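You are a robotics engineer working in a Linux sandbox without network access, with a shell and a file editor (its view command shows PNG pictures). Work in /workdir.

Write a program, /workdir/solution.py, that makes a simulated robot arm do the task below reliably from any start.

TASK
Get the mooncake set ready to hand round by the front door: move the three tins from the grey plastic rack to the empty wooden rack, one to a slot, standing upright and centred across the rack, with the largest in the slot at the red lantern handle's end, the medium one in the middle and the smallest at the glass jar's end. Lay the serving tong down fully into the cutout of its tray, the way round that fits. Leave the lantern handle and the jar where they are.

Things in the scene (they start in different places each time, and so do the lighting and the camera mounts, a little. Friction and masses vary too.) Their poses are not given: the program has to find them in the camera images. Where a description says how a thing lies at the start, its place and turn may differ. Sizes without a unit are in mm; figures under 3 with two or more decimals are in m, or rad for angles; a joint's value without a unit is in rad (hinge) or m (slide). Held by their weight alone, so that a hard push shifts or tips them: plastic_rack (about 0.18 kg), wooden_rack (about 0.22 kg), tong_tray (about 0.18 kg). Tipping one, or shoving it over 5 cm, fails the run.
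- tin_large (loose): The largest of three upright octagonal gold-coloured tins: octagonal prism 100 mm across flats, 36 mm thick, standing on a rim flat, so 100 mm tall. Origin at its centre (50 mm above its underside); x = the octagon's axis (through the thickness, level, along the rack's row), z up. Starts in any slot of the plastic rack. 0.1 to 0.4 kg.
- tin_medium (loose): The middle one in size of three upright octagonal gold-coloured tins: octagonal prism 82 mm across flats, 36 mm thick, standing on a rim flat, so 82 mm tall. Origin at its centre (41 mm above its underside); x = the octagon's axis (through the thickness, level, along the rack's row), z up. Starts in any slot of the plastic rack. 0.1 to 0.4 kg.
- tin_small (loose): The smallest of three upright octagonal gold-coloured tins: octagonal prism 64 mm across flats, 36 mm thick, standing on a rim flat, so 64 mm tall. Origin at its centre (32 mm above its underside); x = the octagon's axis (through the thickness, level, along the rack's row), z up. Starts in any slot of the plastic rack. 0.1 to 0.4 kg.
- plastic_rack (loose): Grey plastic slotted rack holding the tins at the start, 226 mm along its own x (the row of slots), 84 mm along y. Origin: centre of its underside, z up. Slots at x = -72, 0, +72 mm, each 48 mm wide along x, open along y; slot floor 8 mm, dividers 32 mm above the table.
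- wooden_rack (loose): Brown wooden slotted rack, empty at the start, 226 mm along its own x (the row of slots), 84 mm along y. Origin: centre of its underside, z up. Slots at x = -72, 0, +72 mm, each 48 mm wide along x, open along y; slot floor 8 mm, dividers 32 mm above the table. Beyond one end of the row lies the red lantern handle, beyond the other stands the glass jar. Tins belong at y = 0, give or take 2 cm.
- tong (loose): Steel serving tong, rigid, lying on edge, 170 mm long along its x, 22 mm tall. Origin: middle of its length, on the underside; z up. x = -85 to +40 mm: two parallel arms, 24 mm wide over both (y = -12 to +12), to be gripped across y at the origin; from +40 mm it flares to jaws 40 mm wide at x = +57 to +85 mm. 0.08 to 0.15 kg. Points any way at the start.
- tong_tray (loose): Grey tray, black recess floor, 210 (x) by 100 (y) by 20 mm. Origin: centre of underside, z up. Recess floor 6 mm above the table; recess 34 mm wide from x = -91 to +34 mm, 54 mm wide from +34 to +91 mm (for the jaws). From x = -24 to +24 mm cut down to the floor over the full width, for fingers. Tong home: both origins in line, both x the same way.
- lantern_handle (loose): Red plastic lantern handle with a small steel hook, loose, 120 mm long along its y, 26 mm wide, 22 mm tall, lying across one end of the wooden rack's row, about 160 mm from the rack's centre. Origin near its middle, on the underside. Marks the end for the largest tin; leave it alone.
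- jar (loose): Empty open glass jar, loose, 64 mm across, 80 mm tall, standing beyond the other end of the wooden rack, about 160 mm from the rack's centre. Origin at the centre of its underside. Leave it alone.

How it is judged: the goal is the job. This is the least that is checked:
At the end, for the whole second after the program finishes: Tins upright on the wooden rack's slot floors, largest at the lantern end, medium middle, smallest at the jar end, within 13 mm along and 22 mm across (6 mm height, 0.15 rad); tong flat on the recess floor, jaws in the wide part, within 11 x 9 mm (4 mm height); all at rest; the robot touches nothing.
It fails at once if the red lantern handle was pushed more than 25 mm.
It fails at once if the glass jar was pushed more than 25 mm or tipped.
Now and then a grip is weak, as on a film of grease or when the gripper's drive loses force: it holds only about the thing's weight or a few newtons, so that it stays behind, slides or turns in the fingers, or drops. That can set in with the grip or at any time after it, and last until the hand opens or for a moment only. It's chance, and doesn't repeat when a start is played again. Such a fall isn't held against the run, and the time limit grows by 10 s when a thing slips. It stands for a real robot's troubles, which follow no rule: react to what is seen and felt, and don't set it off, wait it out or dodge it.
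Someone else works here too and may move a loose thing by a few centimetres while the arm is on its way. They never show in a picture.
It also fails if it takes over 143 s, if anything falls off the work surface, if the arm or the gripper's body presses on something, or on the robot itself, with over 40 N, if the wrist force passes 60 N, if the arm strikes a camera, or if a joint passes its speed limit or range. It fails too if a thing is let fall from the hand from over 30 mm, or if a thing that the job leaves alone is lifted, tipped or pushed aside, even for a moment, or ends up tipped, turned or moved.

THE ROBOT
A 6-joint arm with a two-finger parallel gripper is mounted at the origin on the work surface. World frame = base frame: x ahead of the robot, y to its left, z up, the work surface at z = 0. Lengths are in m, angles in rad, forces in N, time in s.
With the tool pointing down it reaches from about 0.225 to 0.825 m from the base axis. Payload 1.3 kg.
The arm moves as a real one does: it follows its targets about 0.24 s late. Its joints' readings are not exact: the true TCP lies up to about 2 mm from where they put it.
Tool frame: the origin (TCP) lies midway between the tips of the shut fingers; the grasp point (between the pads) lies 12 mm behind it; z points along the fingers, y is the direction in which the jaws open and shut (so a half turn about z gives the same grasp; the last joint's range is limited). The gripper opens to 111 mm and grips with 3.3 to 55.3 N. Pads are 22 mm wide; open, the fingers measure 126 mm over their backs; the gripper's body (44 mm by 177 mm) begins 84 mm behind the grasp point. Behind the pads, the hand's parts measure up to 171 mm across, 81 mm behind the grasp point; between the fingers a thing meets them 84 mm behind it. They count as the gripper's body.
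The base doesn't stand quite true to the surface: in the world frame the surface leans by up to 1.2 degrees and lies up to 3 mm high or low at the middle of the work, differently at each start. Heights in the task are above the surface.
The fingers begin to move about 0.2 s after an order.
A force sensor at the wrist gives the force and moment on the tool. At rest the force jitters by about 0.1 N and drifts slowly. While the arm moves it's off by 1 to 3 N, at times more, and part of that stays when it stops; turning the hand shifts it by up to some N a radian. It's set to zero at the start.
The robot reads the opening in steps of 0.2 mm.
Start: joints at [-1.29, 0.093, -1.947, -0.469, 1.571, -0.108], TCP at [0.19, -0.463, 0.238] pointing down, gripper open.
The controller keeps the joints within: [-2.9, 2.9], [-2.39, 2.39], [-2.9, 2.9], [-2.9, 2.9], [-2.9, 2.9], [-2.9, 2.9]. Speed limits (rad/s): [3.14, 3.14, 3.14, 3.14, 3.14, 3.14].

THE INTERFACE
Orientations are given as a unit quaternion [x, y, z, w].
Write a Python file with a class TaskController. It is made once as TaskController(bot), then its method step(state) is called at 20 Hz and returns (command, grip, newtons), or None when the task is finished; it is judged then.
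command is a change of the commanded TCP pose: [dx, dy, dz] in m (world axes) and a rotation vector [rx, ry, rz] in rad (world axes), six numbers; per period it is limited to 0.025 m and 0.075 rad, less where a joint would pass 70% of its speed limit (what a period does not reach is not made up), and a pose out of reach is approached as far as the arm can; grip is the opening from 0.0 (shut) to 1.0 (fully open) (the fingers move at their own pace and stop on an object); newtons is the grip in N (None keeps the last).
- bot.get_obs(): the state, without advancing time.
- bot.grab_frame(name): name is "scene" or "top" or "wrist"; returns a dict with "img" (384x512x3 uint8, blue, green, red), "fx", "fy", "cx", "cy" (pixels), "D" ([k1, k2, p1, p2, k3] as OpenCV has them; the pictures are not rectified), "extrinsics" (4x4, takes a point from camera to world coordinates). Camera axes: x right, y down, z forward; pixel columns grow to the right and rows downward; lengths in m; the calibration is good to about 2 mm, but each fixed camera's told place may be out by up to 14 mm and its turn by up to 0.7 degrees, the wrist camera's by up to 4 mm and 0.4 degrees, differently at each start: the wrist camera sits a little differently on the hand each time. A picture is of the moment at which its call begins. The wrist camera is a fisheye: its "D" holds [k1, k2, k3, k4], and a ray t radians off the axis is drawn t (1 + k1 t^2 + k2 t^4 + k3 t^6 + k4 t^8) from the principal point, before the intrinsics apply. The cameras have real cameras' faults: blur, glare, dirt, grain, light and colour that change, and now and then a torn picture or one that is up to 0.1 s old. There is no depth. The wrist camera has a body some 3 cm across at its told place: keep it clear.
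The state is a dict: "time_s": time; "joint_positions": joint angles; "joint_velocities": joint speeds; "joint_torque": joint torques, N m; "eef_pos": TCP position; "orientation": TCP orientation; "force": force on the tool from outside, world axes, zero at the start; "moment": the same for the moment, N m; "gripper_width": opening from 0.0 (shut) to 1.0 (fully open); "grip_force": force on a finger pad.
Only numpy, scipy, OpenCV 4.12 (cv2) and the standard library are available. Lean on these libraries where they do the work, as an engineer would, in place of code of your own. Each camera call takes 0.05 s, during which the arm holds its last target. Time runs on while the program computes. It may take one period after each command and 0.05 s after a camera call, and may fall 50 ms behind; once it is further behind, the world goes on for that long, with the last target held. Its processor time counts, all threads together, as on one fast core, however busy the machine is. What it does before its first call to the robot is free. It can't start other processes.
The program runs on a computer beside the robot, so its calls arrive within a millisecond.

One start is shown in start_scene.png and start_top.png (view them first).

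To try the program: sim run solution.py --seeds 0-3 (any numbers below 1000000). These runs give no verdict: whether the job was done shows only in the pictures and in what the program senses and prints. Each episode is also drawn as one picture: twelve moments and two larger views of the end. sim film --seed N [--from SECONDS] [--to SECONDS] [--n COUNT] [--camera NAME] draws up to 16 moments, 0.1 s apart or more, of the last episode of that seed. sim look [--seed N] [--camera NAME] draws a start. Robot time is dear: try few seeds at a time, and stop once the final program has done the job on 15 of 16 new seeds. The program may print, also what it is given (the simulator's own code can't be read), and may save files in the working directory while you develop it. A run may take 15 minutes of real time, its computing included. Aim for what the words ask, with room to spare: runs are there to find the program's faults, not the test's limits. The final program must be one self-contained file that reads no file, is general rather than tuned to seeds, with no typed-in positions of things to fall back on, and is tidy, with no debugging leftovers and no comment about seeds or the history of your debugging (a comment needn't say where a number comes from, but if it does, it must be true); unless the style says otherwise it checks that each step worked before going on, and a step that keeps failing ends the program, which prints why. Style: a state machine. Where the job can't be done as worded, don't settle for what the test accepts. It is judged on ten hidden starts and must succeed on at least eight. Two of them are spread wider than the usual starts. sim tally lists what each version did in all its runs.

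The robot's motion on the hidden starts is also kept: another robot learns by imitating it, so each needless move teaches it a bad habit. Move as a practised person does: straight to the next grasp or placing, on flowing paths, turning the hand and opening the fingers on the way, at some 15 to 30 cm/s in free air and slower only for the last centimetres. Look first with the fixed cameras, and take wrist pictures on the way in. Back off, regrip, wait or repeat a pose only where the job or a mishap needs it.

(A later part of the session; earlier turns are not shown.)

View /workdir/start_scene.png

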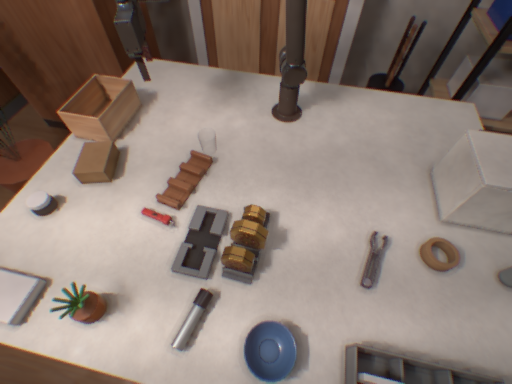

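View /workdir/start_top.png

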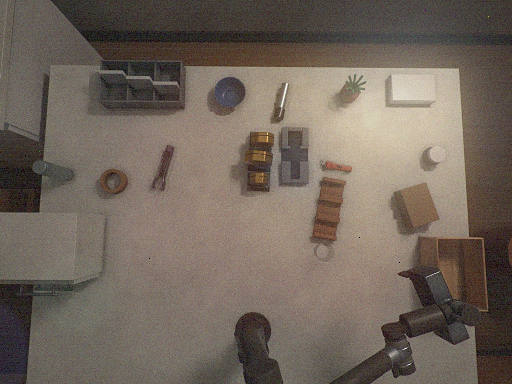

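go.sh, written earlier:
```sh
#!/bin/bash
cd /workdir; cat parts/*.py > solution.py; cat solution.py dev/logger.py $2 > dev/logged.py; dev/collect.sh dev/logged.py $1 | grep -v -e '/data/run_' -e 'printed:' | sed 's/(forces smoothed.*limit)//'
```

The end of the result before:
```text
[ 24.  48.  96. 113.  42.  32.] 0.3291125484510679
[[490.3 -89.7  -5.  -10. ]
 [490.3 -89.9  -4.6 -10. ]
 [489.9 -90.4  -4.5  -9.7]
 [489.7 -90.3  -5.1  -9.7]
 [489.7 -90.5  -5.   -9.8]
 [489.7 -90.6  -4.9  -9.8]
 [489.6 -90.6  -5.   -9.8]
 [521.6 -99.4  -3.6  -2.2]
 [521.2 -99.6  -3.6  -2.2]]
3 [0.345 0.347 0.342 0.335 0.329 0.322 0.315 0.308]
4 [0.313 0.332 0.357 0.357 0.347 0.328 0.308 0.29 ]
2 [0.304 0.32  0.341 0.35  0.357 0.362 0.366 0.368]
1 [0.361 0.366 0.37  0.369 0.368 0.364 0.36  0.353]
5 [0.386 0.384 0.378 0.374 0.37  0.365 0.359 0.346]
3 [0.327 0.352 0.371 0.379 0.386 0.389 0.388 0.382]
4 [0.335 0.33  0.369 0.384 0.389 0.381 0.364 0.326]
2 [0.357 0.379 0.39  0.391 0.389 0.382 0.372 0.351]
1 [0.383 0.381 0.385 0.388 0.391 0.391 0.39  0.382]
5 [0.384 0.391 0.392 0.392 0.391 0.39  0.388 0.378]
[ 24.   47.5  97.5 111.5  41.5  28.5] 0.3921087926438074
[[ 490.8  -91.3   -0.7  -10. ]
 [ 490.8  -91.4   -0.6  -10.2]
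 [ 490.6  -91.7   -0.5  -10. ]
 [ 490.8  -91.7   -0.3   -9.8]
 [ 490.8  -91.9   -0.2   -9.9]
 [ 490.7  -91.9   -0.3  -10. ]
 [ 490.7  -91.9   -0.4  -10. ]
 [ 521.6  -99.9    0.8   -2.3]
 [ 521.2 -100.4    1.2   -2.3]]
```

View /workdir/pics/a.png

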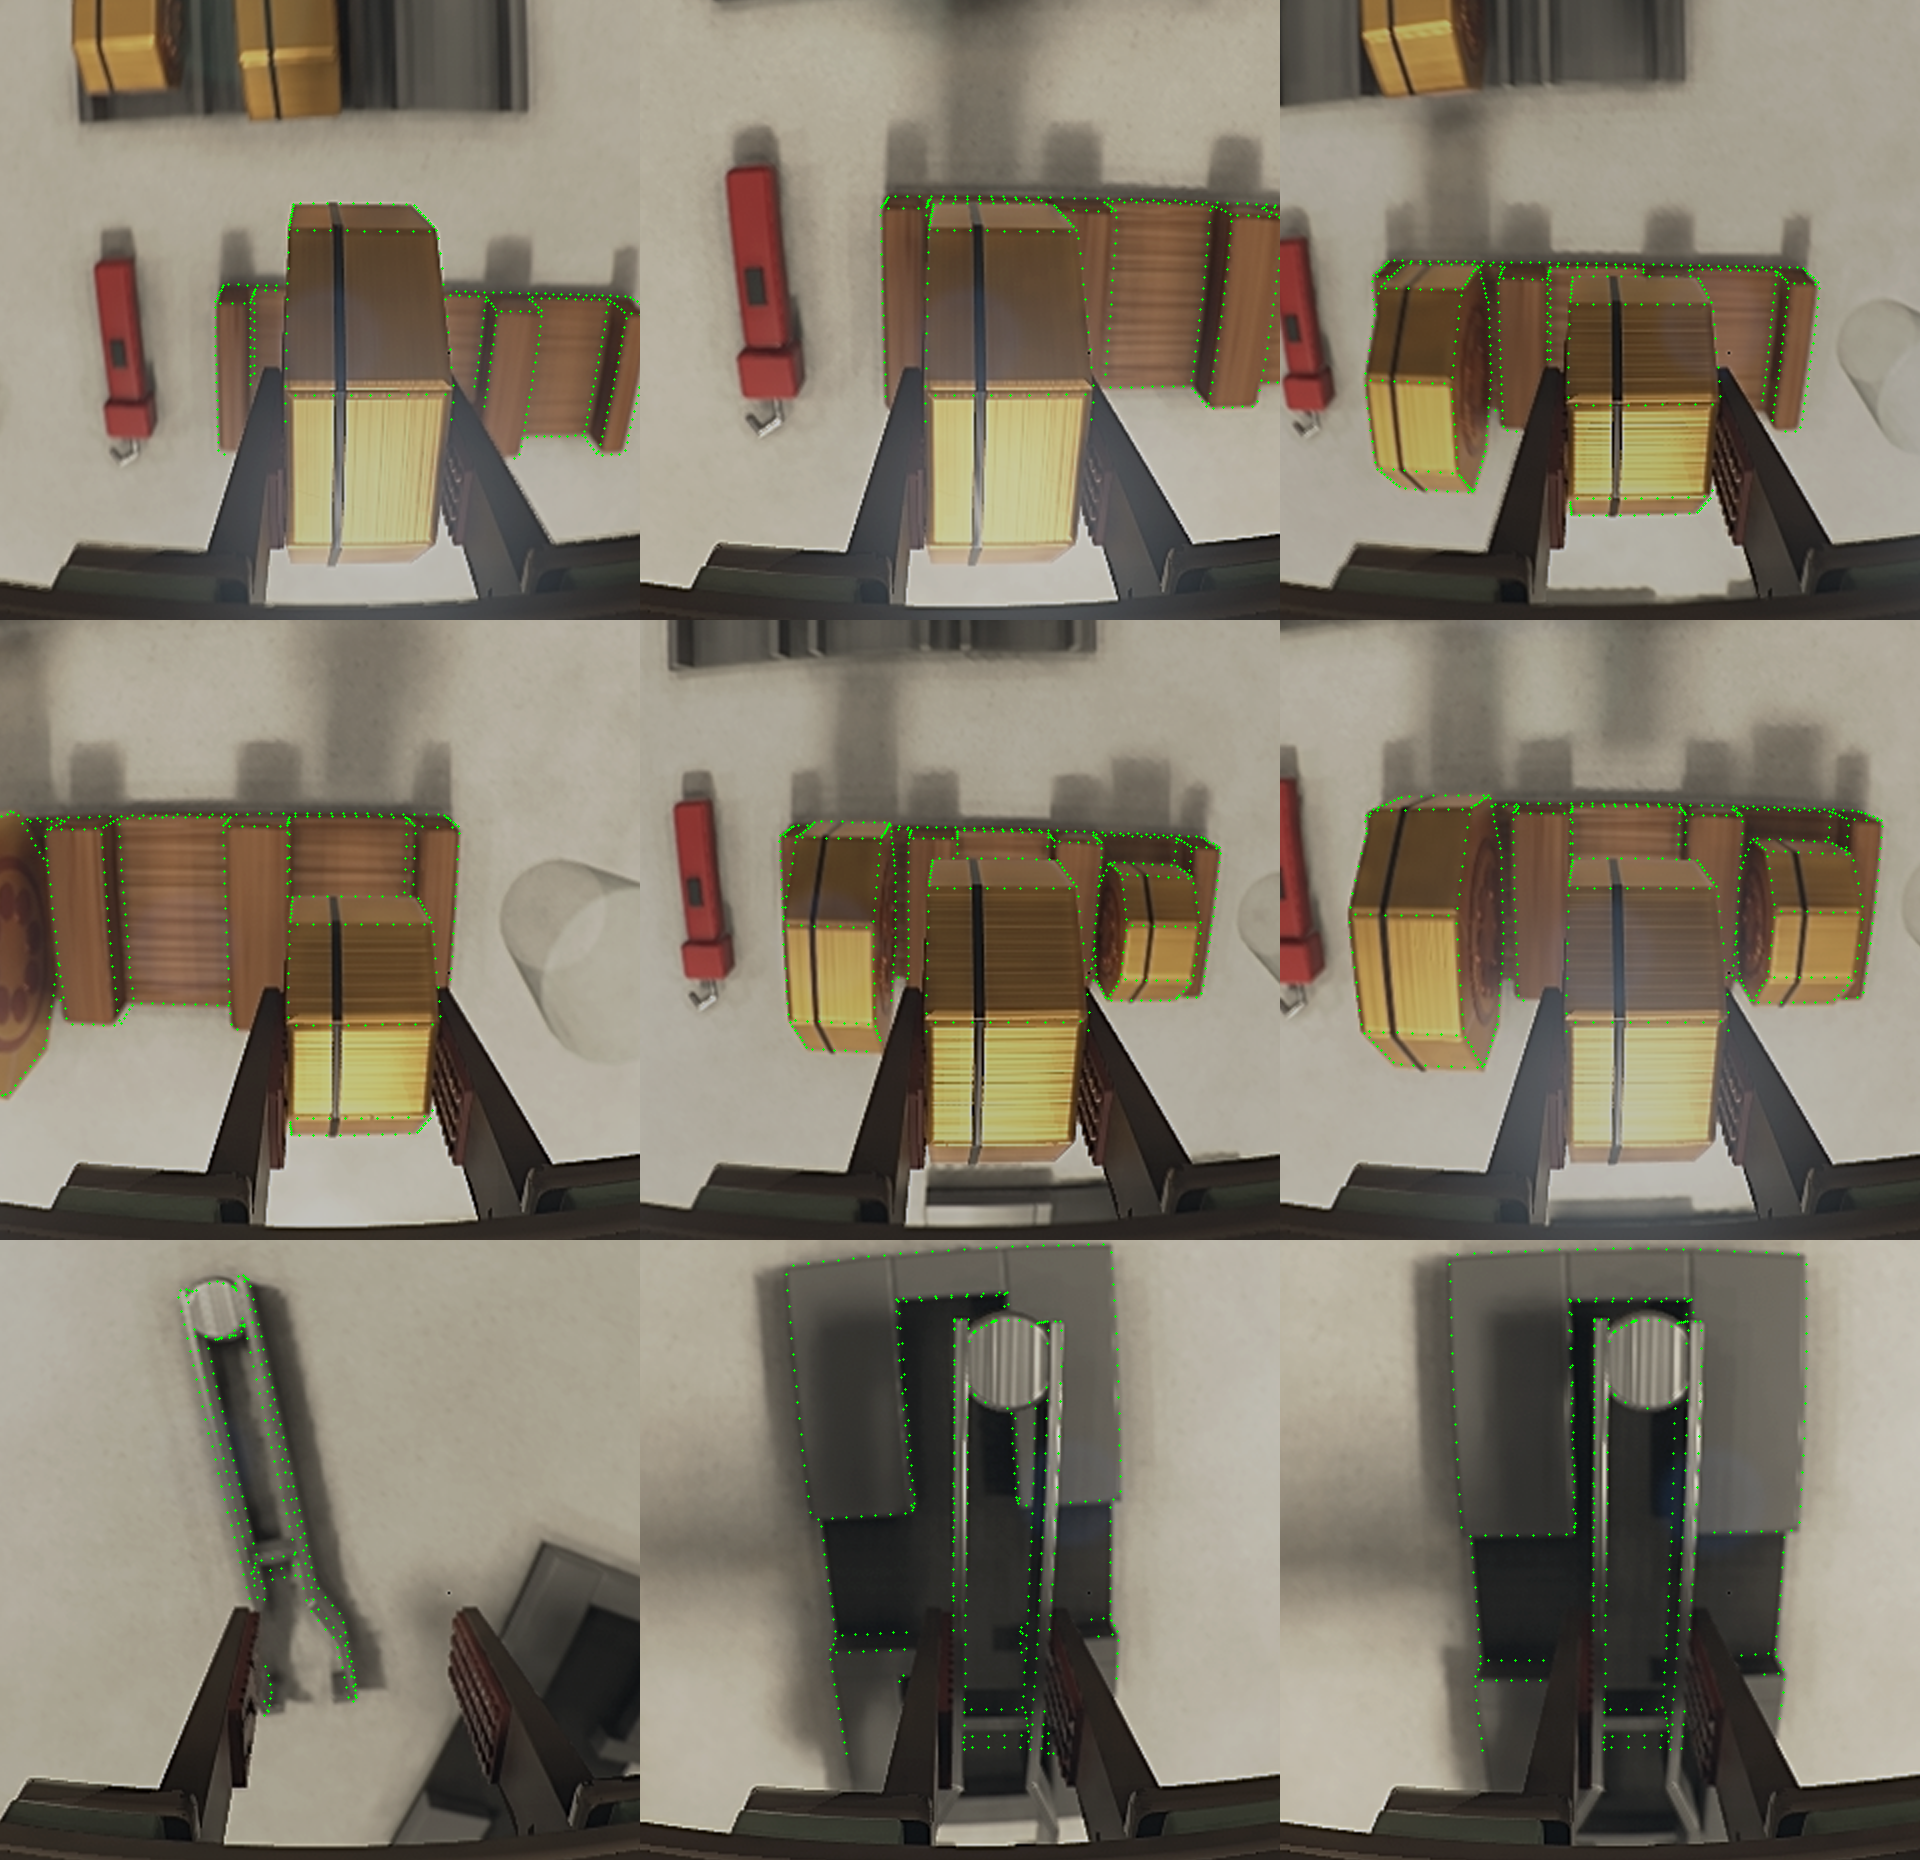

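```bash
cd /workdir; cat > dev/ed.py <<'E'
def sub(f,*pairs):
    p='/workdir/parts/'+f+'.py'; s=open(p).read()
    for a,b in zip(pairs[::2],pairs[1::2]):
        assert s.count(a)==1,(s.count(a),a)
        s=s.replace(a,b)
    open(p,'w').write(s)
E
python3 - <<'E'
import sys; sys.path.insert(0,'dev')
from ed import sub
sub('a_geom','''def rack_model(walls, chroma):
    return Model([box(-113, 113, -42, 42, 0, 8)]
                 + [box(s * a, s * b, -42, 42, 8, 32) for a, b in walls for s in (1, -1)], 6 * MM, chroma)''','''def rack_model(walls, half_length=113, half_width=42, height=32, chroma=1.0):
    dividers = [box(s * a, s * b, -half_width, half_width, 8, height) for a, b in walls for s in (1, -1)]
    return Model([box(-half_length, half_length, -half_width, half_width, 0, 8)] + dividers, 6 * MM, chroma)''',
"(96, 100)], 1.0)","(96, 100)])",
"    WOOD: rack_model([(24, 48), (96, 113)], 2.0),","    WOOD: rack_model([(24.5, 47.5), (97.3, 111.5)], 111.5, 41.4, 29.5, 2.0),    # as it looks: its edges are rounded",
"box(-25, 25, -95, 95, -150, -92)","box(-24, 24, -95, 95, -150, -104)")
sub('d_arm','''        self.expected = self.reference.copy()
        self.history = deque([(-np.inf, self.sent)], maxlen=20)''','''        self.expected = np.array([self.sent, self.reference])
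        self.history = deque([(-np.inf, self.expected.copy())], maxlen=20)''',
'''            self.trim += (self.actual - self.expected - self.trim) * (1 - np.exp(-elapsed / self.TRIM_TIME))''','''            self.trim += (self.actual - self.expected[0] - self.trim) * (1 - np.exp(-elapsed / self.TRIM_TIME))
        self.heading_for = self.reference + self.actual - self.expected[1]''',
"self.history.append((now, self.sent))","self.history.append((now, np.array([self.sent, self.reference])))")
sub('e_ctrl','''        """How far the hand really is to the side of the goal, a turn counting at `radius`."""
        error = self.arm.actual - goal''','''        """How far to the side of the goal the hand will be when it has caught up, a turn counting at `radius`."""
        error = self.arm.heading_for - goal''')
E
dev/go.sh 3-6
```

```text
seed 3: ran (28.75 s, 0.2 s of it while the program computed)
  peaks : {'wrist_N': 9.68, 'joint_speed': 0.34}; upsets: ['tong was moved 25 mm at 20.7 s']
    reach@0.0 grip@2.7 carry@3.1 set_d@5.3 relea@6.2 check@6.4 reach@6.5 grip@8.9 carry@9.3 set_d@11.7 relea@12.8 check@13.1 reach@13.2 grip@15.8 carry@16.1 set_d@18.4 relea@19.4 check@19.6 reach@19.8 grip@22.9 carry@23.4 set_d@25.5 relea@26.4 check@26.6 leave@26.8 done@27.4 todo []
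seed 4: ran (32.58 s, 0.18 s of it while the program computed)
  peaks : {'wrist_N': 9.5, 'joint_speed': 0.47}
    reach@0.0 grip@3.6 carry@4.1 set_d@7.3 relea@8.0 check@8.3 reach@8.4 grip@10.9 carry@11.3 set_d@14.0 relea@14.9 check@15.2 reach@15.3 grip@18.2 carry@18.6 set_d@21.6 relea@22.5 check@22.8 reach@22.9 grip@25.8 carry@26.2 set_d@29.1 relea@30.0 check@30.3 leave@30.4 done@31.2 todo []
seed 5: ran (34.02 s, 0.17 s of it while the program computed)
  peaks : {'wrist_N': 8.04, 'joint_speed': 0.38}
    reach@0.0 grip@3.9 carry@4.3 set_d@8.2 relea@9.2 check@9.4 reach@9.6 grip@12.2 carry@12.6 set_d@15.0 relea@16.3 check@16.5 reach@16.7 grip@19.6 carry@20.0 set_d@23.2 relea@24.1 check@24.3 reach@24.5 grip@27.3 carry@27.7 set_d@30.7 relea@31.6 check@31.8 leave@32.0 done@32.6 todo []
seed 6: ran (31.25 s, 0.2 s of it while the program computed)
  peaks : {'wrist_N': 13.62, 'joint_speed': 0.35}
    5.5 s: the large tin caught on the way down; trying again.
    reach@0.0 grip@3.1 carry@3.5 set_d@5.2 carry@5.5 set_d@6.3 relea@7.5 check@7.7 reach@7.8 grip@9.9 carry@10.3 set_d@12.1 relea@13.1 check@13.3 reach@13.5 grip@15.5 carry@15.9 set_d@18.0 relea@19.0 check@19.2 reach@19.4 grip@24.6 carry@25.0 set_d@27.6 relea@29.0 check@29.2 leave@29.4 done@29.9 todo []
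seed 3 drawn, picture: /workdir/pics/film_66_3.png
seed 4 drawn, picture: /workdir/pics/film_66_4.png
seed 5 drawn, picture: /workdir/pics/film_66_5.png
seed 6 drawn, picture: /workdir/pics/film_66_6.png
4 run
```

```bash
cd /workdir; python3 dev/tr.py 6 4.0 7.8 | cut -c1-140; for s in 3 4 5 6; do echo; python3 dev/tr.py $s 0 99 f | grep 'REACH tong\|CHECK'; done; cat > dev/ends.py <<'E'
from lib import *
ims=[]
for s in sys.argv[1:]:
    E=events(s); F=fits(s); P=F[-1]['poses']
    fin={e[1]:e[2] for e in E if e[0]=='final'}
    if not fin: continue
    row=[]
    for c in ('top','scene'):
        v=View(fin[c],False)
        for n,w,h in ((WOOD,230,80),(TRAY,130,80)):
            A,B=np.meshgrid(np.arange(-w,w,1.),np.arange(h,-h,-1.))
            row.append(sample(bright(fin[c]['img']),*v.project(apply(P[n],np.dstack([A,B,A*0+25])*MM)).transpose(2,0,1),cv2.INTER_CUBIC))
    for n in ('large tin','small tin','medium tin',TONG):
        c=[f for f in F if f['state']=='CHECK' and f['name']==n]
        row.append(cv2.resize(bright(c[-1]['frame']['img'])[:350,150:400],(114,160),interpolation=cv2.INTER_AREA) if c else np.zeros((160,114,3),'u1'))
    im=np.hstack(row); cv2.putText(im,s,(2,18),0,.7,(0,0,255),2); ims.append(im)
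cv2.imwrite('pics/a.png',np.vstack(ims))
E
python3 dev/ends.py 3 4 5 6
```

View /workdir/pics/a.png

```text
4.00 CARRY [ 498.5 -212.   154.9 -100.6] [ 490.6 -174.8   96.4 -102.4] tr [ 1.9 -1.2  7.1] F [ 0.5  0.2 -3. ] w36.0 g22 3ms
4.05 CARRY [ 499.5 -224.8  161.  -100. ] [ 492.  -179.6  106.2 -102.1] tr [ 1.7 -1.5  6.7] F [ 0.5 -0.2 -2.7] w36.0 g22 4ms
4.10 CARRY [ 500.6 -239.4  166.   -99.2] [ 493.4 -185.3  115.8 -101.9] tr [ 1.6 -1.9  6.4] F [ 0.6 -0.4 -2.6] w36.0 g22 5ms
4.15 CARRY [ 501.6 -253.6  168.5  -98.4] [ 494.9 -192.2  124.9 -101.5] tr [ 1.6 -2.2  6. ] F [ 1.2  0.3 -3.1] w36.0 g22 4ms
4.20 CARRY [ 502.6 -266.7  172.3  -97.7] [ 496.2 -200.4  133.2 -101.1] tr [ 1.7 -2.7  5.6] F [ 1.1  0.5 -2.5] w36.0 g22 3ms
4.25 CARRY [ 503.5 -278.7  173.7  -97. ] [ 497.6 -210.3  140.7 -100.5] tr [ 1.7 -3.1  5.2] F [ 1.2  0.4 -2.4] w36.0 g22 5ms
      4.30 fit CARRY large tin [ 578.7 -353.7    1.2  176.2] q 0.40 79ms
4.30 CARRY [ 504.4 -300.4  166.5  -96.1] [ 498.9 -221.4  147.2 -100. ] tr [ 1.8 -3.6  4.8] F [ 0.6  0.5 -2. ] w36.0 g22 115ms
4.40 CARRY [ 504.8 -309.   161.1  -95.7] [ 500.5 -244.9  159.9  -98.9] tr [ 1.8 -4.1  4.5] F [ 1.4  0.3 -3. ] w36.0 g22 3ms
      4.45 fit CARRY large tin [ 578.4 -353.8    1.3  176.3] q 0.35 84ms
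4.45 CARRY [ 505.3 -324.4  150.4  -95. ] [ 501.5 -257.   166.   -98.5] tr [ 1.8 -4.3  4.7] F [ 0.5  0.7 -1.3] w36.0 g22 123ms
4.55 CARRY [ 505.5 -330.1  145.3  -94.7] [ 501.9 -279.9  167.8  -97.5] tr [ 1.5 -5.4  4.9] F [ 0.5 -0.6 -2.3] w36.0 g22 9ms
      4.60 fit CARRY large tin [ 578.2 -353.5    1.3  176.1] q 0.34 11ms
4.60 CARRY [ 505.9 -339.8  135.3  -94.3] [ 500.9 -290.1  165.8  -97.2] tr [ 1.1 -5.8  4.9] F [-0.1 -0.5 -2.2] w36.0 g22 55ms
4.70 CARRY [ 506.  -343.   130.9  -94.2] [ 499.3 -309.5  158.3  -96.6] tr [-0.2 -6.8  4.5] F [ 0.5 -1.3 -2.1] w36.0 g22 5ms
      4.75 fit CARRY large tin [ 578.2 -353.7    1.5  176.2] q 0.36 13ms
4.75 CARRY [ 506.1 -348.   120.3  -94. ] [ 498.5 -316.6  153.7  -96.2] tr [-0.8 -7.1  4.4] F [-0.4 -1.2 -2.6] w36.0 g22 50ms
4.85 CARRY [ 506.1 -349.3  116.4  -93.9] [ 501.6 -327.1  145.1  -95.5] tr [-1.2 -7.   4.2] F [ 1.  -0.5 -3.1] w36.0 g22 5ms
      4.90 fit CARRY large tin [ 578.5 -353.9    1.4  176.1] q 0.31 11ms
4.90 CARRY [ 506.1 -351.1  109.9  -93.9] [ 502.4 -332.5  141.5  -95.2] tr [-1.4 -7.   4.3] F [-0.  -0.4 -3.2] w36.0 g22 48ms
5.00 CARRY [ 506.1 -351.5  104.1  -93.9] [ 506.7 -338.9  133.7  -94.7] tr [-0.7 -6.7  4.9] F [ 1.2 -0.5 -2.7] w36.0 g22 4ms
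      5.05 fit CARRY large tin [ 578.6 -353.7    1.1  176. ] q 0.29 11ms
5.05 CARRY [ 506.3 -352.    92.3  -93.9] [ 507.6 -341.   129.5  -94.4] tr [-0.4 -6.4  5.2] F [ 0.3 -0.4 -2.7] w36.0 g22 47ms
5.15 SET_D [ 506.4 -352.1   88.9  -93.9] [ 509.8 -344.4  121.5  -94.1] tr [ 0.5 -5.8  5.7] F [ 1.1 -0.4 -2.9] w36.0 g22 6ms
5.20 SET_D [ 506.4 -352.1   85.9  -93.9] [ 510.4 -345.6  117.5  -94. ] tr [ 0.5 -5.8  5.7] F [-0.2 -0.2 -3. ] w36.0 g22 4ms
5.25 SET_D [ 506.4 -352.1   82.9  -93.9] [ 511.9 -347.2  113.6  -93.9] tr [ 0.5 -5.8  5.7] F [ 0.7 -0.5 -2.8] w36.0 g22 3ms
5.30 SET_D [ 506.4 -352.2   79.9  -93.9] [ 512.7 -348.7  109.3  -93.9] tr [ 0.5 -5.8  5.7] F [ 0.6 -0.2 -3.1] w36.0 g22 3ms
5.35 SET_D [ 506.4 -352.2   77.2  -93.9] [ 513.4 -349.9  105.1  -93.8] tr [ 0.5 -5.8  5.7] F [ 1.2 -0.6 -2.9] w36.0 g22 3ms
5.40 SET_D [ 506.4 -352.2   75.   -93.9] [ 513.4 -350.4  101.   -93.8] tr [ 0.5 -5.8  5.7] F [ 1.  -0.8 -2.5] w36.0 g22 3ms
5.45 SET_D [ 506.4 -352.2   73.2  -93.9] [ 513.  -350.3   96.4  -93.8] tr [ 0.5 -5.8  5.7] F [ 1.  -0.5 -2.6] w36.0 g22 3ms
      5.50 fit CARRY large tin [ 578.5 -353.4    0.6  176. ] q 0.28 81ms
5.50 CARRY [ 506.5 -351.9  100.7  -94. ] [ 514.1 -351.1   95.1  -93.4] tr [ 0.5 -5.8  5.7] F [0.1 0.1 2.2] w35.9 g22 119ms
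5.60 CARRY [ 506.5 -351.8  102.   -94. ] [ 517.1 -353.6   94.8  -93.2] tr [ 3.5 -6.3  9.6] F [-2.8  1.4 14.2] w35.9 g22 4ms
      5.65 fit CARRY large tin [ 578.4 -353.4    1.   175.8] q 0.29 71ms
5.65 CARRY [ 506.4 -351.6  104.3  -94.1] [ 517.6 -353.8   94.8  -93.2] tr [ 4.8 -6.5 11.5] F [-1.6  0.9 12.6] w35.9 g22 103ms
5.75 CARRY [ 506.4 -351.6  103.5  -94.1] [ 515.9 -351.7   94.9  -94.3] tr [ 6.2 -6.2 13. ] F [ 1.5 -1.5  6.1] w35.9 g22 3ms
      5.80 fit CARRY large tin [ 578.6 -353.6    0.6  176. ] q 0.30 12ms
5.80 CARRY [ 506.5 -351.7  102.1  -94.1] [ 513.8 -350.    95.1  -94.1] tr [ 6.7 -5.9 12.9] F [ 1.4 -1.4  4.2] w35.9 g22 46ms
5.90 CARRY [ 506.5 -351.7  101.8  -94. ] [ 508.  -346.    92.3  -94.1] tr [ 6.1 -4.4 10.4] F [-0.1  0.7 -3.5] w35.9 g22 4ms
      5.95 fit CARRY large tin [ 578.6 -353.9    1.2  175.9] q 0.30 12ms
5.95 CARRY [ 506.5 -351.8  101.6  -94.1] [ 505.7 -345.6   90.5  -94.1] tr [ 5.7 -3.7  9. ] F [ 0.3  0.4 -4.8] w35.9 g22 43ms
6.05 CARRY [ 506.5 -351.8  101.6  -94.1] [ 504.8 -348.5   95.   -94.2] tr [ 5.1 -3.5  8.1] F [ 0.8 -0.4 -1.9] w35.9 g22 4ms
      6.10 fit CARRY large tin [ 578.8 -353.6    0.9  175.9] q 0.30 15ms
6.10 CARRY [ 506.6 -351.8  101.6  -94.1] [ 503.5 -349.2   95.7  -94.1] tr [ 4.7 -3.4  7.7] F [ 0.2 -0.3 -2.7] w35.9 g22 47ms
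6.20 CARRY [ 506.6 -351.8  101.6  -94.1] [ 503.4 -349.9   98.   -94.1] tr [ 4.2 -3.3  7.4] F [ 0.5 -0.2 -2.6] w35.9 g22 4ms
      6.25 fit CARRY large tin [ 578.8 -353.5    0.7  176. ] q 0.29 11ms
6.25 CARRY [ 506.7 -351.8  101.6  -94.1] [ 503.6 -350.    99.1  -94.1] tr [ 3.9 -3.1  7.4] F [ 0.7 -0.1 -2.3] w35.9 g22 49ms
6.35 SET_D [ 506.7 -351.8   99.1  -94.1] [ 504.2 -350.5  100.8  -94.1] tr [ 3.6 -3.   7.5] F [ 0.5 -0.1 -2.9] w35.9 g22 7ms
6.40 SET_D [ 506.7 -351.8   96.1  -94.1] [ 504.9 -350.9  101.8  -94.1] tr [ 3.6 -3.   7.5] F [ 0.3 -0.2 -2.9] w35.9 g22 2ms
6.45 SET_D [ 506.7 -351.8   93.1  -94.1] [ 505.5 -351.2  102.6  -94.1] tr [ 3.6 -3.   7.5] F [ 0.4 -0.6 -2.7] w35.9 g22 4ms
6.50 SET_D [ 506.7 -351.8   90.1  -94.1] [ 505.8 -351.3  102.8  -94.1] tr [ 3.6 -3.   7.5] F [ 0.5 -0.5 -2.9] w35.9 g22 3ms
6.55 SET_D [ 506.7 -351.8   87.1  -94.1] [ 505.9 -351.2  102.7  -94.1] tr [ 3.6 -3.   7.5] F [ 0.  -0.4 -3.2] w35.9 g22 3ms
6.60 SET_D [ 506.7 -351.8   84.1  -94.1] [ 506.8 -351.8  103.3  -94.1] tr [ 3.6 -3.   7.5] F [ 0.4 -0.5 -3.6] w35.9 g22 4ms
6.65 SET_D [ 506.7 -351.8   81.1  -94.1] [ 508.5 -353.1  104.5  -94. ] tr [ 3.6 -3.   7.5] F [ 0.3 -0.6 -2.1] w35.9 g22 3ms
6.70 SET_D [ 506.7 -351.8   78.2  -94.1] [ 509.4 -353.7  103.4  -94. ] tr [ 3.6 -3.   7.5] F [ 0.7 -0.3 -2. ] w35.9 g22 4ms
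6.75 SET_D [ 506.7 -351.8   75.8  -94.1] [ 509.5 -353.9  100.1  -94. ] tr [ 3.6 -3.   7.5] F [ 0.5  0.1 -3.1] w35.9 g22 3ms
6.80 SET_D [ 506.7 -351.8   73.8  -94.1] [ 510.  -354.2   97.   -94. ] tr [ 3.6 -3.   7.5] F [ 0.9 -0.3 -2.4] w35.9 g22 3ms
6.85 SET_D [ 506.7 -351.8   72.1  -94.1] [ 510.2 -354.4   93.9  -94. ] tr [ 3.6 -3.   7.5] F [ 0.9 -0.4 -2.1] w35.9 g22 3ms
6.90 SET_D [ 506.7 -351.8   70.9  -94.1] [ 509.8 -354.    90.   -94. ] tr [ 3.6 -3.   7.5] F [ 0.7 -1.  -2.5] w35.9 g22 2ms
6.95 SET_D [ 506.7 -351.8   70.1  -94.1] [ 509.  -353.3   85.9  -94. ] tr [ 3.6 -3.   7.5] F [ 0.6 -0.1 -2.5] w35.9 g22 3ms
7.00 SET_D [ 506.7 -351.8   69.3  -94.1] [ 508.6 -352.9   82.5  -94. ] tr [ 3.6 -3.   7.5] F [ 0.2 -0.4 -2.9] w35.9 g22 3ms
7.05 SET_D [ 506.7 -351.8   68.6  -94.1] [ 508.4 -352.7   79.9  -94. ] tr [ 3.6 -3.   7.5] F [ 0.3 -0.1 -2.6] w35.9 g22 4ms
7.10 SET_D [ 506.7 -351.8   67.8  -94.1] [ 508.2 -352.6   77.9  -94. ] tr [ 3.6 -3.   7.5] F [ 0.3 -0.3 -2.6] w35.9 g22 3ms
7.15 SET_D [ 506.7 -351.8   67.1  -94.1] [ 508.1 -352.5   76.1  -94. ] tr [ 3.6 -3.   7.5] F [ 0.6 -0.6 -2.7] w35.9 g22 3ms
7.20 SET_D [ 506.7 -351.8   66.3  -94.1] [ 508.  -352.4   74.7  -94. ] tr [ 3.6 -3.   7.5] F [ 0.7 -0.5 -2.8] w35.9 g22 4ms
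7.25 SET_D [ 506.7 -351.8   65.6  -94.1] [ 507.9 -352.3   73.5  -94. ] tr [ 3.6 -3.   7.5] F [ 0.6 -0.4 -2.8] w35.9 g22 3ms
7.30 SET_D [ 506.7 -351.8   64.8  -94.1] [ 507.9 -352.3   72.4  -94. ] tr [ 3.6 -3.   7.5] F [ 0.6 -0.3 -2.3] w35.9 g22 5ms
7.35 SET_D [ 506.7 -351.8   64.1  -94.1] [ 508.  -352.4   71.8  -94.1] tr [ 3.6 -3.   7.5] F [ 0.3 -0.2 -1.6] w35.9 g22 5ms
7.40 SET_D [ 506.7 -351.8   63.3  -94.1] [ 508.6 -352.8   71.8  -94.2] tr [ 3.6 -3.   7.5] F [ 0.7 -0.2 -0.4] w35.9 g22 3ms
7.45 RELEA [ 506.7 -351.8   71.8  -94.1] [ 508.9 -353.2   71.8  -94.2] tr [ 3.6 -3.   7.5] F [-0.1  0.4  2.3] w35.9 g22 5ms
7.50 RELEA [ 506.7 -351.8   71.8  -94.1] [ 509.3 -353.5   71.8  -94.1] tr [ 3.6 -3.   7.5] F [-0.4  0.3  3.6] w35.9 g22 1ms
7.55 RELEA [ 506.7 -351.8   71.8  -94.1] [ 509.4 -353.7   71.8  -94.1] tr [ 3.6 -3.   7.5] F [-0.2  0.2  4.1] w35.9 g22 1ms
7.60 RELEA [ 506.7 -351.8   71.8  -94.1] [ 509.4 -353.7   71.8  -94.1] tr [ 3.6 -3.   7.5] F [-0.2  0.3  4.3] w35.9 g22 1ms
7.65 RELEA [ 506.7 -351.8   71.8  -94.1] [ 509.4 -353.6   71.8  -94.1] tr [ 3.6 -3.   7.5] F [ 0.9 -0.6  4.2] w35.9 g22 1ms
      7.70 fit CHECK large tin [ 510.5 -350.3   60.4  176. ] q 0.31 51ms
7.70 CHECK [ 506.7 -351.8   81.8  -94.1] [ 508.5 -352.    70.1  -94.1] tr [ 3.6 -3.   7.5] F [ 1.  -0.1  0.4] w39.3 g0 68ms
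7.80 CHECK [ 506.7 -351.8   89.3  -94.1] [ 507.3 -350.7   68.8  -94.1] tr [ 3.8 -2.7  7.1] F [ 0.7 -0.6 -0.1] w52.8 g0 1ms

      6.40 fit CHECK large tin [551.7 -44.3  57.9  -6.3] q 0.31 51ms
      6.55 fit CHECK large tin [551.7 -44.2  57.4  -6.4] q 0.34 52ms
      13.05 fit CHECK small tin [411.6 -21.7  39.8  -7.9] q 0.31 55ms
      13.20 fit CHECK small tin [410.5 -21.1  38.3  -5.7] q 0.31 51ms
      19.60 fit CHECK medium tin [482.1 -34.7  49.7  -7.1] q 0.38 56ms
      19.75 fit CHECK medium tin [481.9 -34.5  49.1  -6.9] q 0.40 48ms
      21.40 fit REACH tong [505.5 380.8   0.6 -33.9] q 0.21 75ms
      21.55 fit REACH tong [505.  381.    0.8 -33.4] q 0.26 71ms
      21.70 fit REACH tong [504.9 379.7   3.  -32.7] q 0.25 15ms
      21.85 fit REACH tong [504.9 380.1   0.3 -32.6] q 0.24 19ms
      22.00 fit REACH tong [504.8 379.2  -0.4 -32.4] q 0.33 19ms
      22.15 fit REACH tong [505.3 378.7   0.5 -32.4] q 0.32 19ms
      26.65 fit CHECK tong [483.7 108.4   6.7  -0.4] q 0.34 67ms
      26.80 fit CHECK tong [485.4 108.5   7.8  -0.3] q 0.31 71ms

      2.03 fit REACH tong [ 622.8 -287.     3.  -127.8] q 0.26 89ms
      2.18 fit REACH tong [ 615.6 -290.4    4.8 -124.9] q 0.32 75ms
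      2.33 fit REACH tong [ 615.4 -290.3    2.7 -124.7] q 0.29 83ms
      2.48 fit REACH tong [ 615.5 -290.5    1.9 -124.9] q 0.33 23ms
      2.63 fit REACH tong [ 615.4 -291.     2.3 -125. ] q 0.31 24ms
      8.28 fit CHECK tong [492.5 143.8  10.   -0.3] q 0.38 71ms
      8.43 fit CHECK tong [492.8 143.8   9.6  -0.3] q 0.37 75ms
      15.18 fit CHECK large tin [ 521.4 -123.5   61.7   -8. ] q 0.35 61ms
      15.33 fit CHECK large tin [ 521.4 -123.5   61.7   -8.1] q 0.36 55ms
      22.78 fit CHECK small tin [ 661.4 -143.    42.8   -7.7] q 0.38 47ms
      22.93 fit CHECK small tin [ 661.3 -142.8   42.6   -7.5] q 0.37 51ms
      30.28 fit CHECK medium tin [ 589.8 -132.5   52.9   -8. ] q 0.41 55ms
      30.43 fit CHECK medium tin [ 589.8 -132.5   52.8   -8. ] q 0.42 55ms

      2.72 fit REACH tong [ 624.2  -26.3   -0.5 -147.1] q 0.26 79ms
      2.87 fit REACH tong [ 624.3  -26.1   -1.4 -147.7] q 0.26 87ms
      3.02 fit REACH tong [ 624.6  -25.7   -3.  -148. ] q 0.28 19ms
      3.17 fit REACH tong [ 624.3  -25.8   -4.6 -148.1] q 0.29 24ms
      3.32 fit REACH tong [ 624.3  -26.3   -2.9 -147.9] q 0.27 23ms
      9.42 fit CHECK tong [603.7 356.3  13.4  -6.3] q 0.34 71ms
      9.57 fit CHECK tong [604.6 356.4  14.   -6.4] q 0.32 99ms
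      16.52 fit CHECK large tin [ 560.9 -255.4   54.4  170.1] q 0.33 50ms
      16.67 fit CHECK large tin [ 560.7 -255.4   54.4  169.8] q 0.35 55ms
      24.32 fit CHECK small tin [ 415.3 -236.5   36.8  170.2] q 0.28 35ms
      24.47 fit CHECK small tin [ 415.2 -236.9   36.8  169.9] q 0.26 47ms
      31.82 fit CHECK medium tin [ 485.1 -249.2   46.3  170.4] q 0.35 47ms
      31.97 fit CHECK medium tin [ 485.1 -249.2   46.7  170.3] q 0.34 51ms

      7.70 fit CHECK large tin [ 510.5 -350.3   60.4  176. ] q 0.31 51ms
      7.85 fit CHECK large tin [ 510.5 -350.4   60.4  176.1] q 0.34 60ms
      13.35 fit CHECK small tin [ 651.3 -358.7   40.7  175.9] q 0.32 61ms
      13.50 fit CHECK small tin [ 651.3 -358.6   40.5  175.9] q 0.35 51ms
      19.25 fit CHECK medium tin [ 580.3 -353.7   51.4  175.8] q 0.39 51ms
      19.40 fit CHECK medium tin [ 580.2 -353.7   51.3  175.9] q 0.38 51ms
      23.10 fit REACH tong [543.4 398.1   3.1 131.7] q 0.30 75ms
      23.25 fit REACH tong [545.4 396.3   0.6 131.2] q 0.28 72ms
      23.40 fit REACH tong [546.6 395.   -0.9 130.9] q 0.25 23ms
      23.55 fit REACH tong [545.6 395.    2.8 131. ] q 0.29 23ms
      23.70 fit REACH tong [544.8 395.4   3.8 131.5] q 0.32 19ms
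      23.85 fit REACH tong [544.8 395.5   3.6 131.6] q 0.33 24ms
      24.00 fit REACH tong [545.1 395.4   3.1 131.7] q 0.31 23ms
      29.25 fit CHECK tong [633.3 216.3   8.7   8.6] q 0.39 71ms
      29.40 fit CHECK tong [633.7 216.4   8.9   8.7] q 0.39 75ms
```

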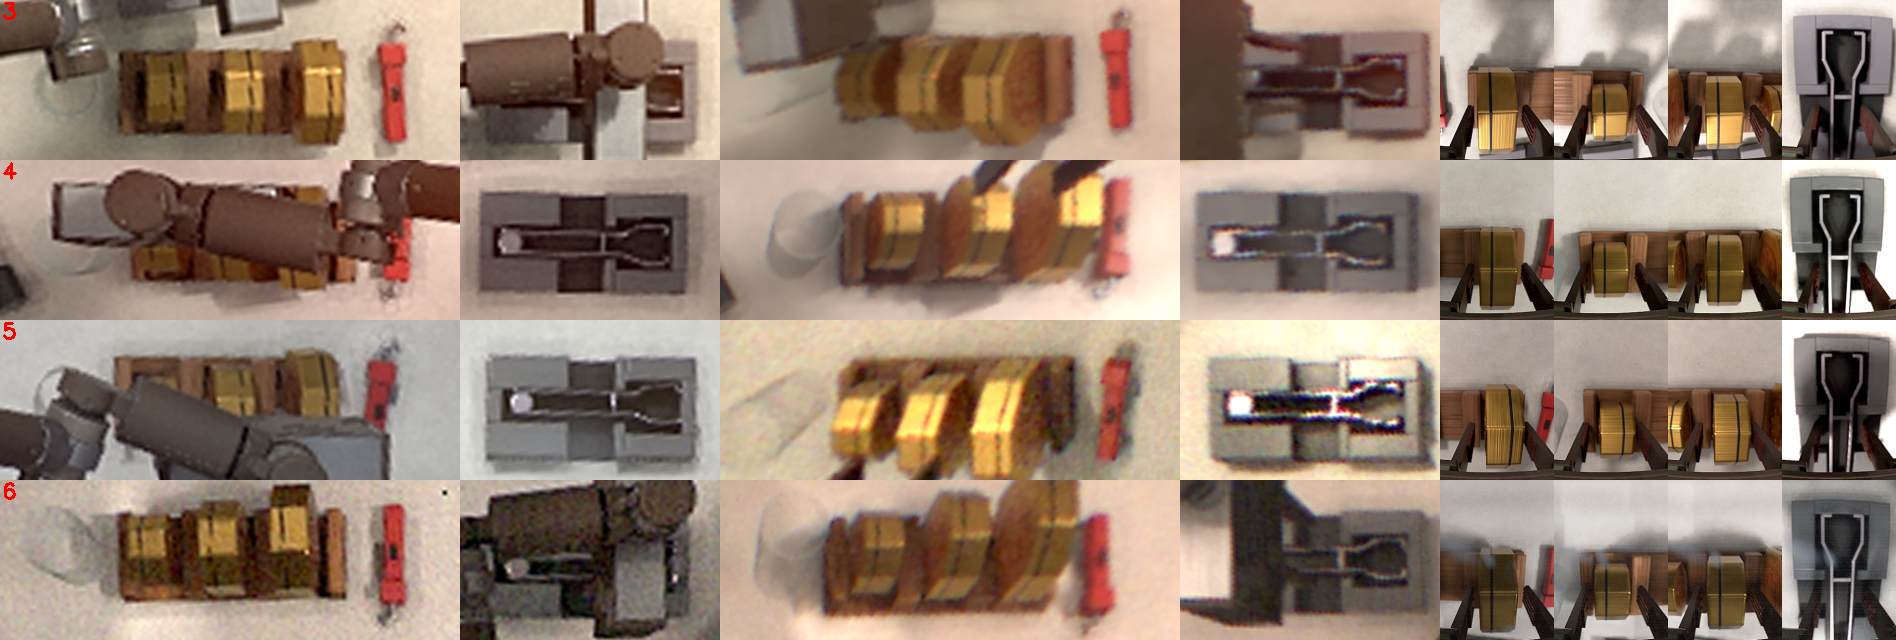

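```bash
cd /workdir; cat > dev/t8.py <<'E'
from lib import *
from scipy.signal import lfilter
def ik(T):
    W=T[:3,3]-.2239*T[:3,2]; q1=np.arctan2(W[1],W[0])-np.arcsin(.0537/np.hypot(*W[:2]))
    R1=level(0,0,0,q1)[:3,:3]; z=R1.T@T[:3,2]; W=R1.T@W
    q5=np.arccos(-z[1]); ph=np.arctan2(-z[2],z[0]); x=W[0]-.1582*np.sin(ph); h=W[2]-.1582*np.cos(ph)-.2061
    a,b=.4106,.3373; e=np.arccos((x*x+h*h-a*a-b*b)/2/a/b); q2=np.arctan2(x,h)-np.arctan2(b*np.sin(e),a+b*np.cos(e))
    return np.array([q1,q2,-e,ph-q2-e,q5])
def data(seed):
    S=[e for e in events(seed) if e[0]=='step'][:-1]
    t=np.array([e[1]['time_s'] for e in S]); q=np.array([e[1]['joint_positions'] for e in S])
    off=np.array([.19,-.463,.238])-S[0][1]['eef_pos']
    R0=Rotation.from_quat(S[0][1]['orientation']).as_matrix()
    sent=np.array([e[4]-e[6] for e in S]); qc=[]
    for c in sent:
        T=tool_pose(c); T[:3,3]+=off; T[:3,:3]=T[:3,:3]@R0.T@tool_pose([0,0,0,-1.182,0,0])[:3,:3]
        qc.append(np.r_[ik(T),0]); qc[-1][5]=qc[-1][0]-c[3]
    tc=np.r_[t[1:]-.05,t[-1]]
    return t,q,tc,np.array(qc),S
if __name__=='__main__':
  img=np.full((1500,1900,3),255,'u1')
  t,q,tc,qc,S=data(4)
  tt=np.arange(0,t[-1],.005); Z=qc[np.maximum(np.searchsorted(tc,tt,side='right')-1,0)]
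  a=np.exp(-.005/.125); Y=lfilter([1-a],[1,-a],Z-Z[0],axis=0)+Z[0]
  for j in range(6):
    y=np.interp(t-.15,tt,Y[:,j]); e=q[:,j]-y; v=np.gradient(y,t); y0=125+250*j
    cv2.line(img,(0,y0),(1900,y0),(0,0,0))
    for k in (-1,1): cv2.line(img,(0,y0+k*60),(1900,y0+k*60),(200,200,200))
    cv2.polylines(img,[np.c_[t*90,y0-e*6000].astype('i4')],False,(0,0,255),2)
    cv2.polylines(img,[np.c_[t*90,y0-np.tanh(v/.3)*110].astype('i4')],False,(255,0,0))
  for e in S: 
    cv2.circle(img,(int(e[1]['time_s']*90),5),3,{'REACH':(0,200,0),'CARRY':(200,0,0),'SET_DOWN':(0,0,200)}.get(e[2],(0,0,0)),-1)
  cv2.imwrite('pics/a.png',img)
E
python3 dev/t8.py
```

View /workdir/pics/a.png

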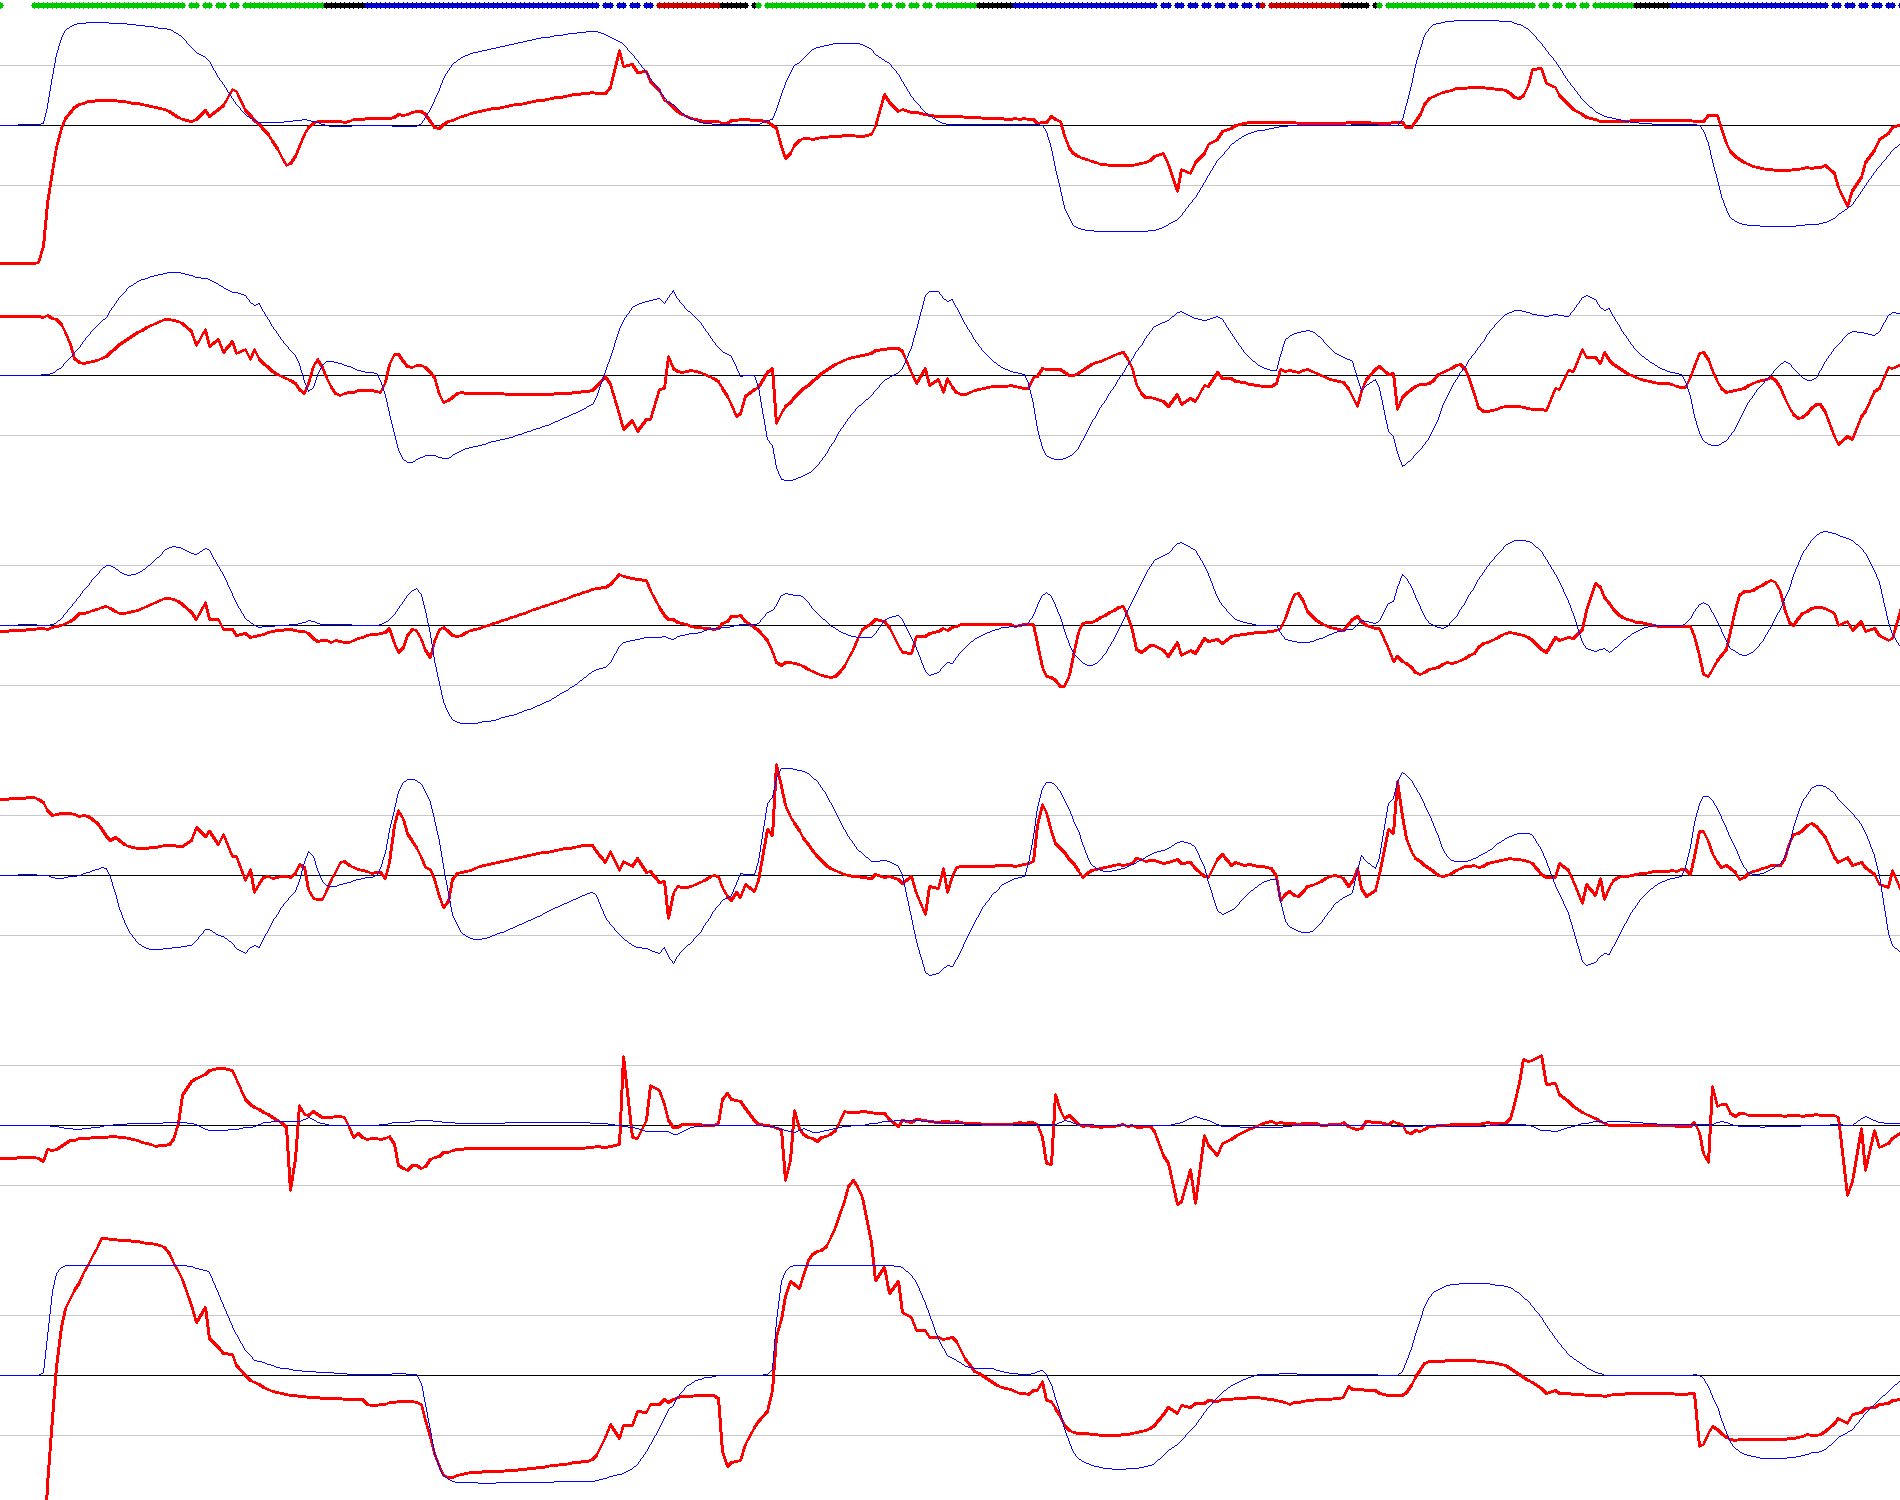

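```bash
cd /workdir; cat > dev/t9.py <<'E'
from t8 import *
from scipy.optimize import least_squares
D=[data(s) for s in (2,3,4,5,6)]
def lp(x,tau): a=np.exp(-.005/tau); return lfilter([1-a],[1,-a],x-x[0])+x[0]
for j in range(4):
  def res(p,fr=1):
    out=[]
    for t,q,tc,qc,S in D:
        tt=np.arange(0,t[-1],.005); Z=qc[np.maximum(np.searchsorted(tc,tt,side='right')-1,0),j]
        y=lp(lp(Z,p[1]),p[2]); v=np.gradient(y,tt); 
        s=np.zeros(len(y)); c=0
        dy=np.diff(y,prepend=y[0])/p[5]
        for i,d in enumerate(dy): c=min(1,max(-1,c+d)); s[i]=c
        m=y-fr*p[3]*(s-lp(s,p[4]))
        ok=(t>2)&np.array([e[2] in('REACH','CARRY') for e in S])
        r=(q[:,j]-np.interp(t-p[0],tt,m))[ok]; out.append(r-np.median(r))
    return np.concatenate(out)
  for fr in (0,1):
    r=least_squares(res,[.13,.08,.04,.003,.5,.003],args=(fr,),bounds=([0,.005,.005,-1,.05,1e-4],[.4,.4,.4,1,5,.05]),diff_step=1e-2,max_nfev=25); print(j,fr,r.x,np.std(r.fun)*1000)
E
python3 dev/t9.py
```

```text
0 0 [0.1479 0.0862 0.0336 0.003  0.5    0.003 ] 3.3109459318963896
0 1 [0.1221 0.0707 0.0689 0.0026 2.4623 0.002 ] 3.0003086024872276
1 0 [0.1118 0.1261 0.0391 0.003  0.5    0.003 ] 3.8556673051964077
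1 1 [0.1136 0.1386 0.0109 0.0051 0.7704 0.0062] 2.9445038619868424
2 0 [0.1243 0.1479 0.0082 0.003  0.5    0.003 ] 4.0043642173238405
2 1 [0.0808 0.147  0.0414 0.0044 1.1854 0.0038] 2.8280354944298636
3 0 [0.0847 0.1349 0.049  0.003  0.5    0.003 ] 2.2506591928166784
3 1 [0.077  0.1486 0.0415 0.0028 0.2098 0.0031] 2.0034640922190072
```

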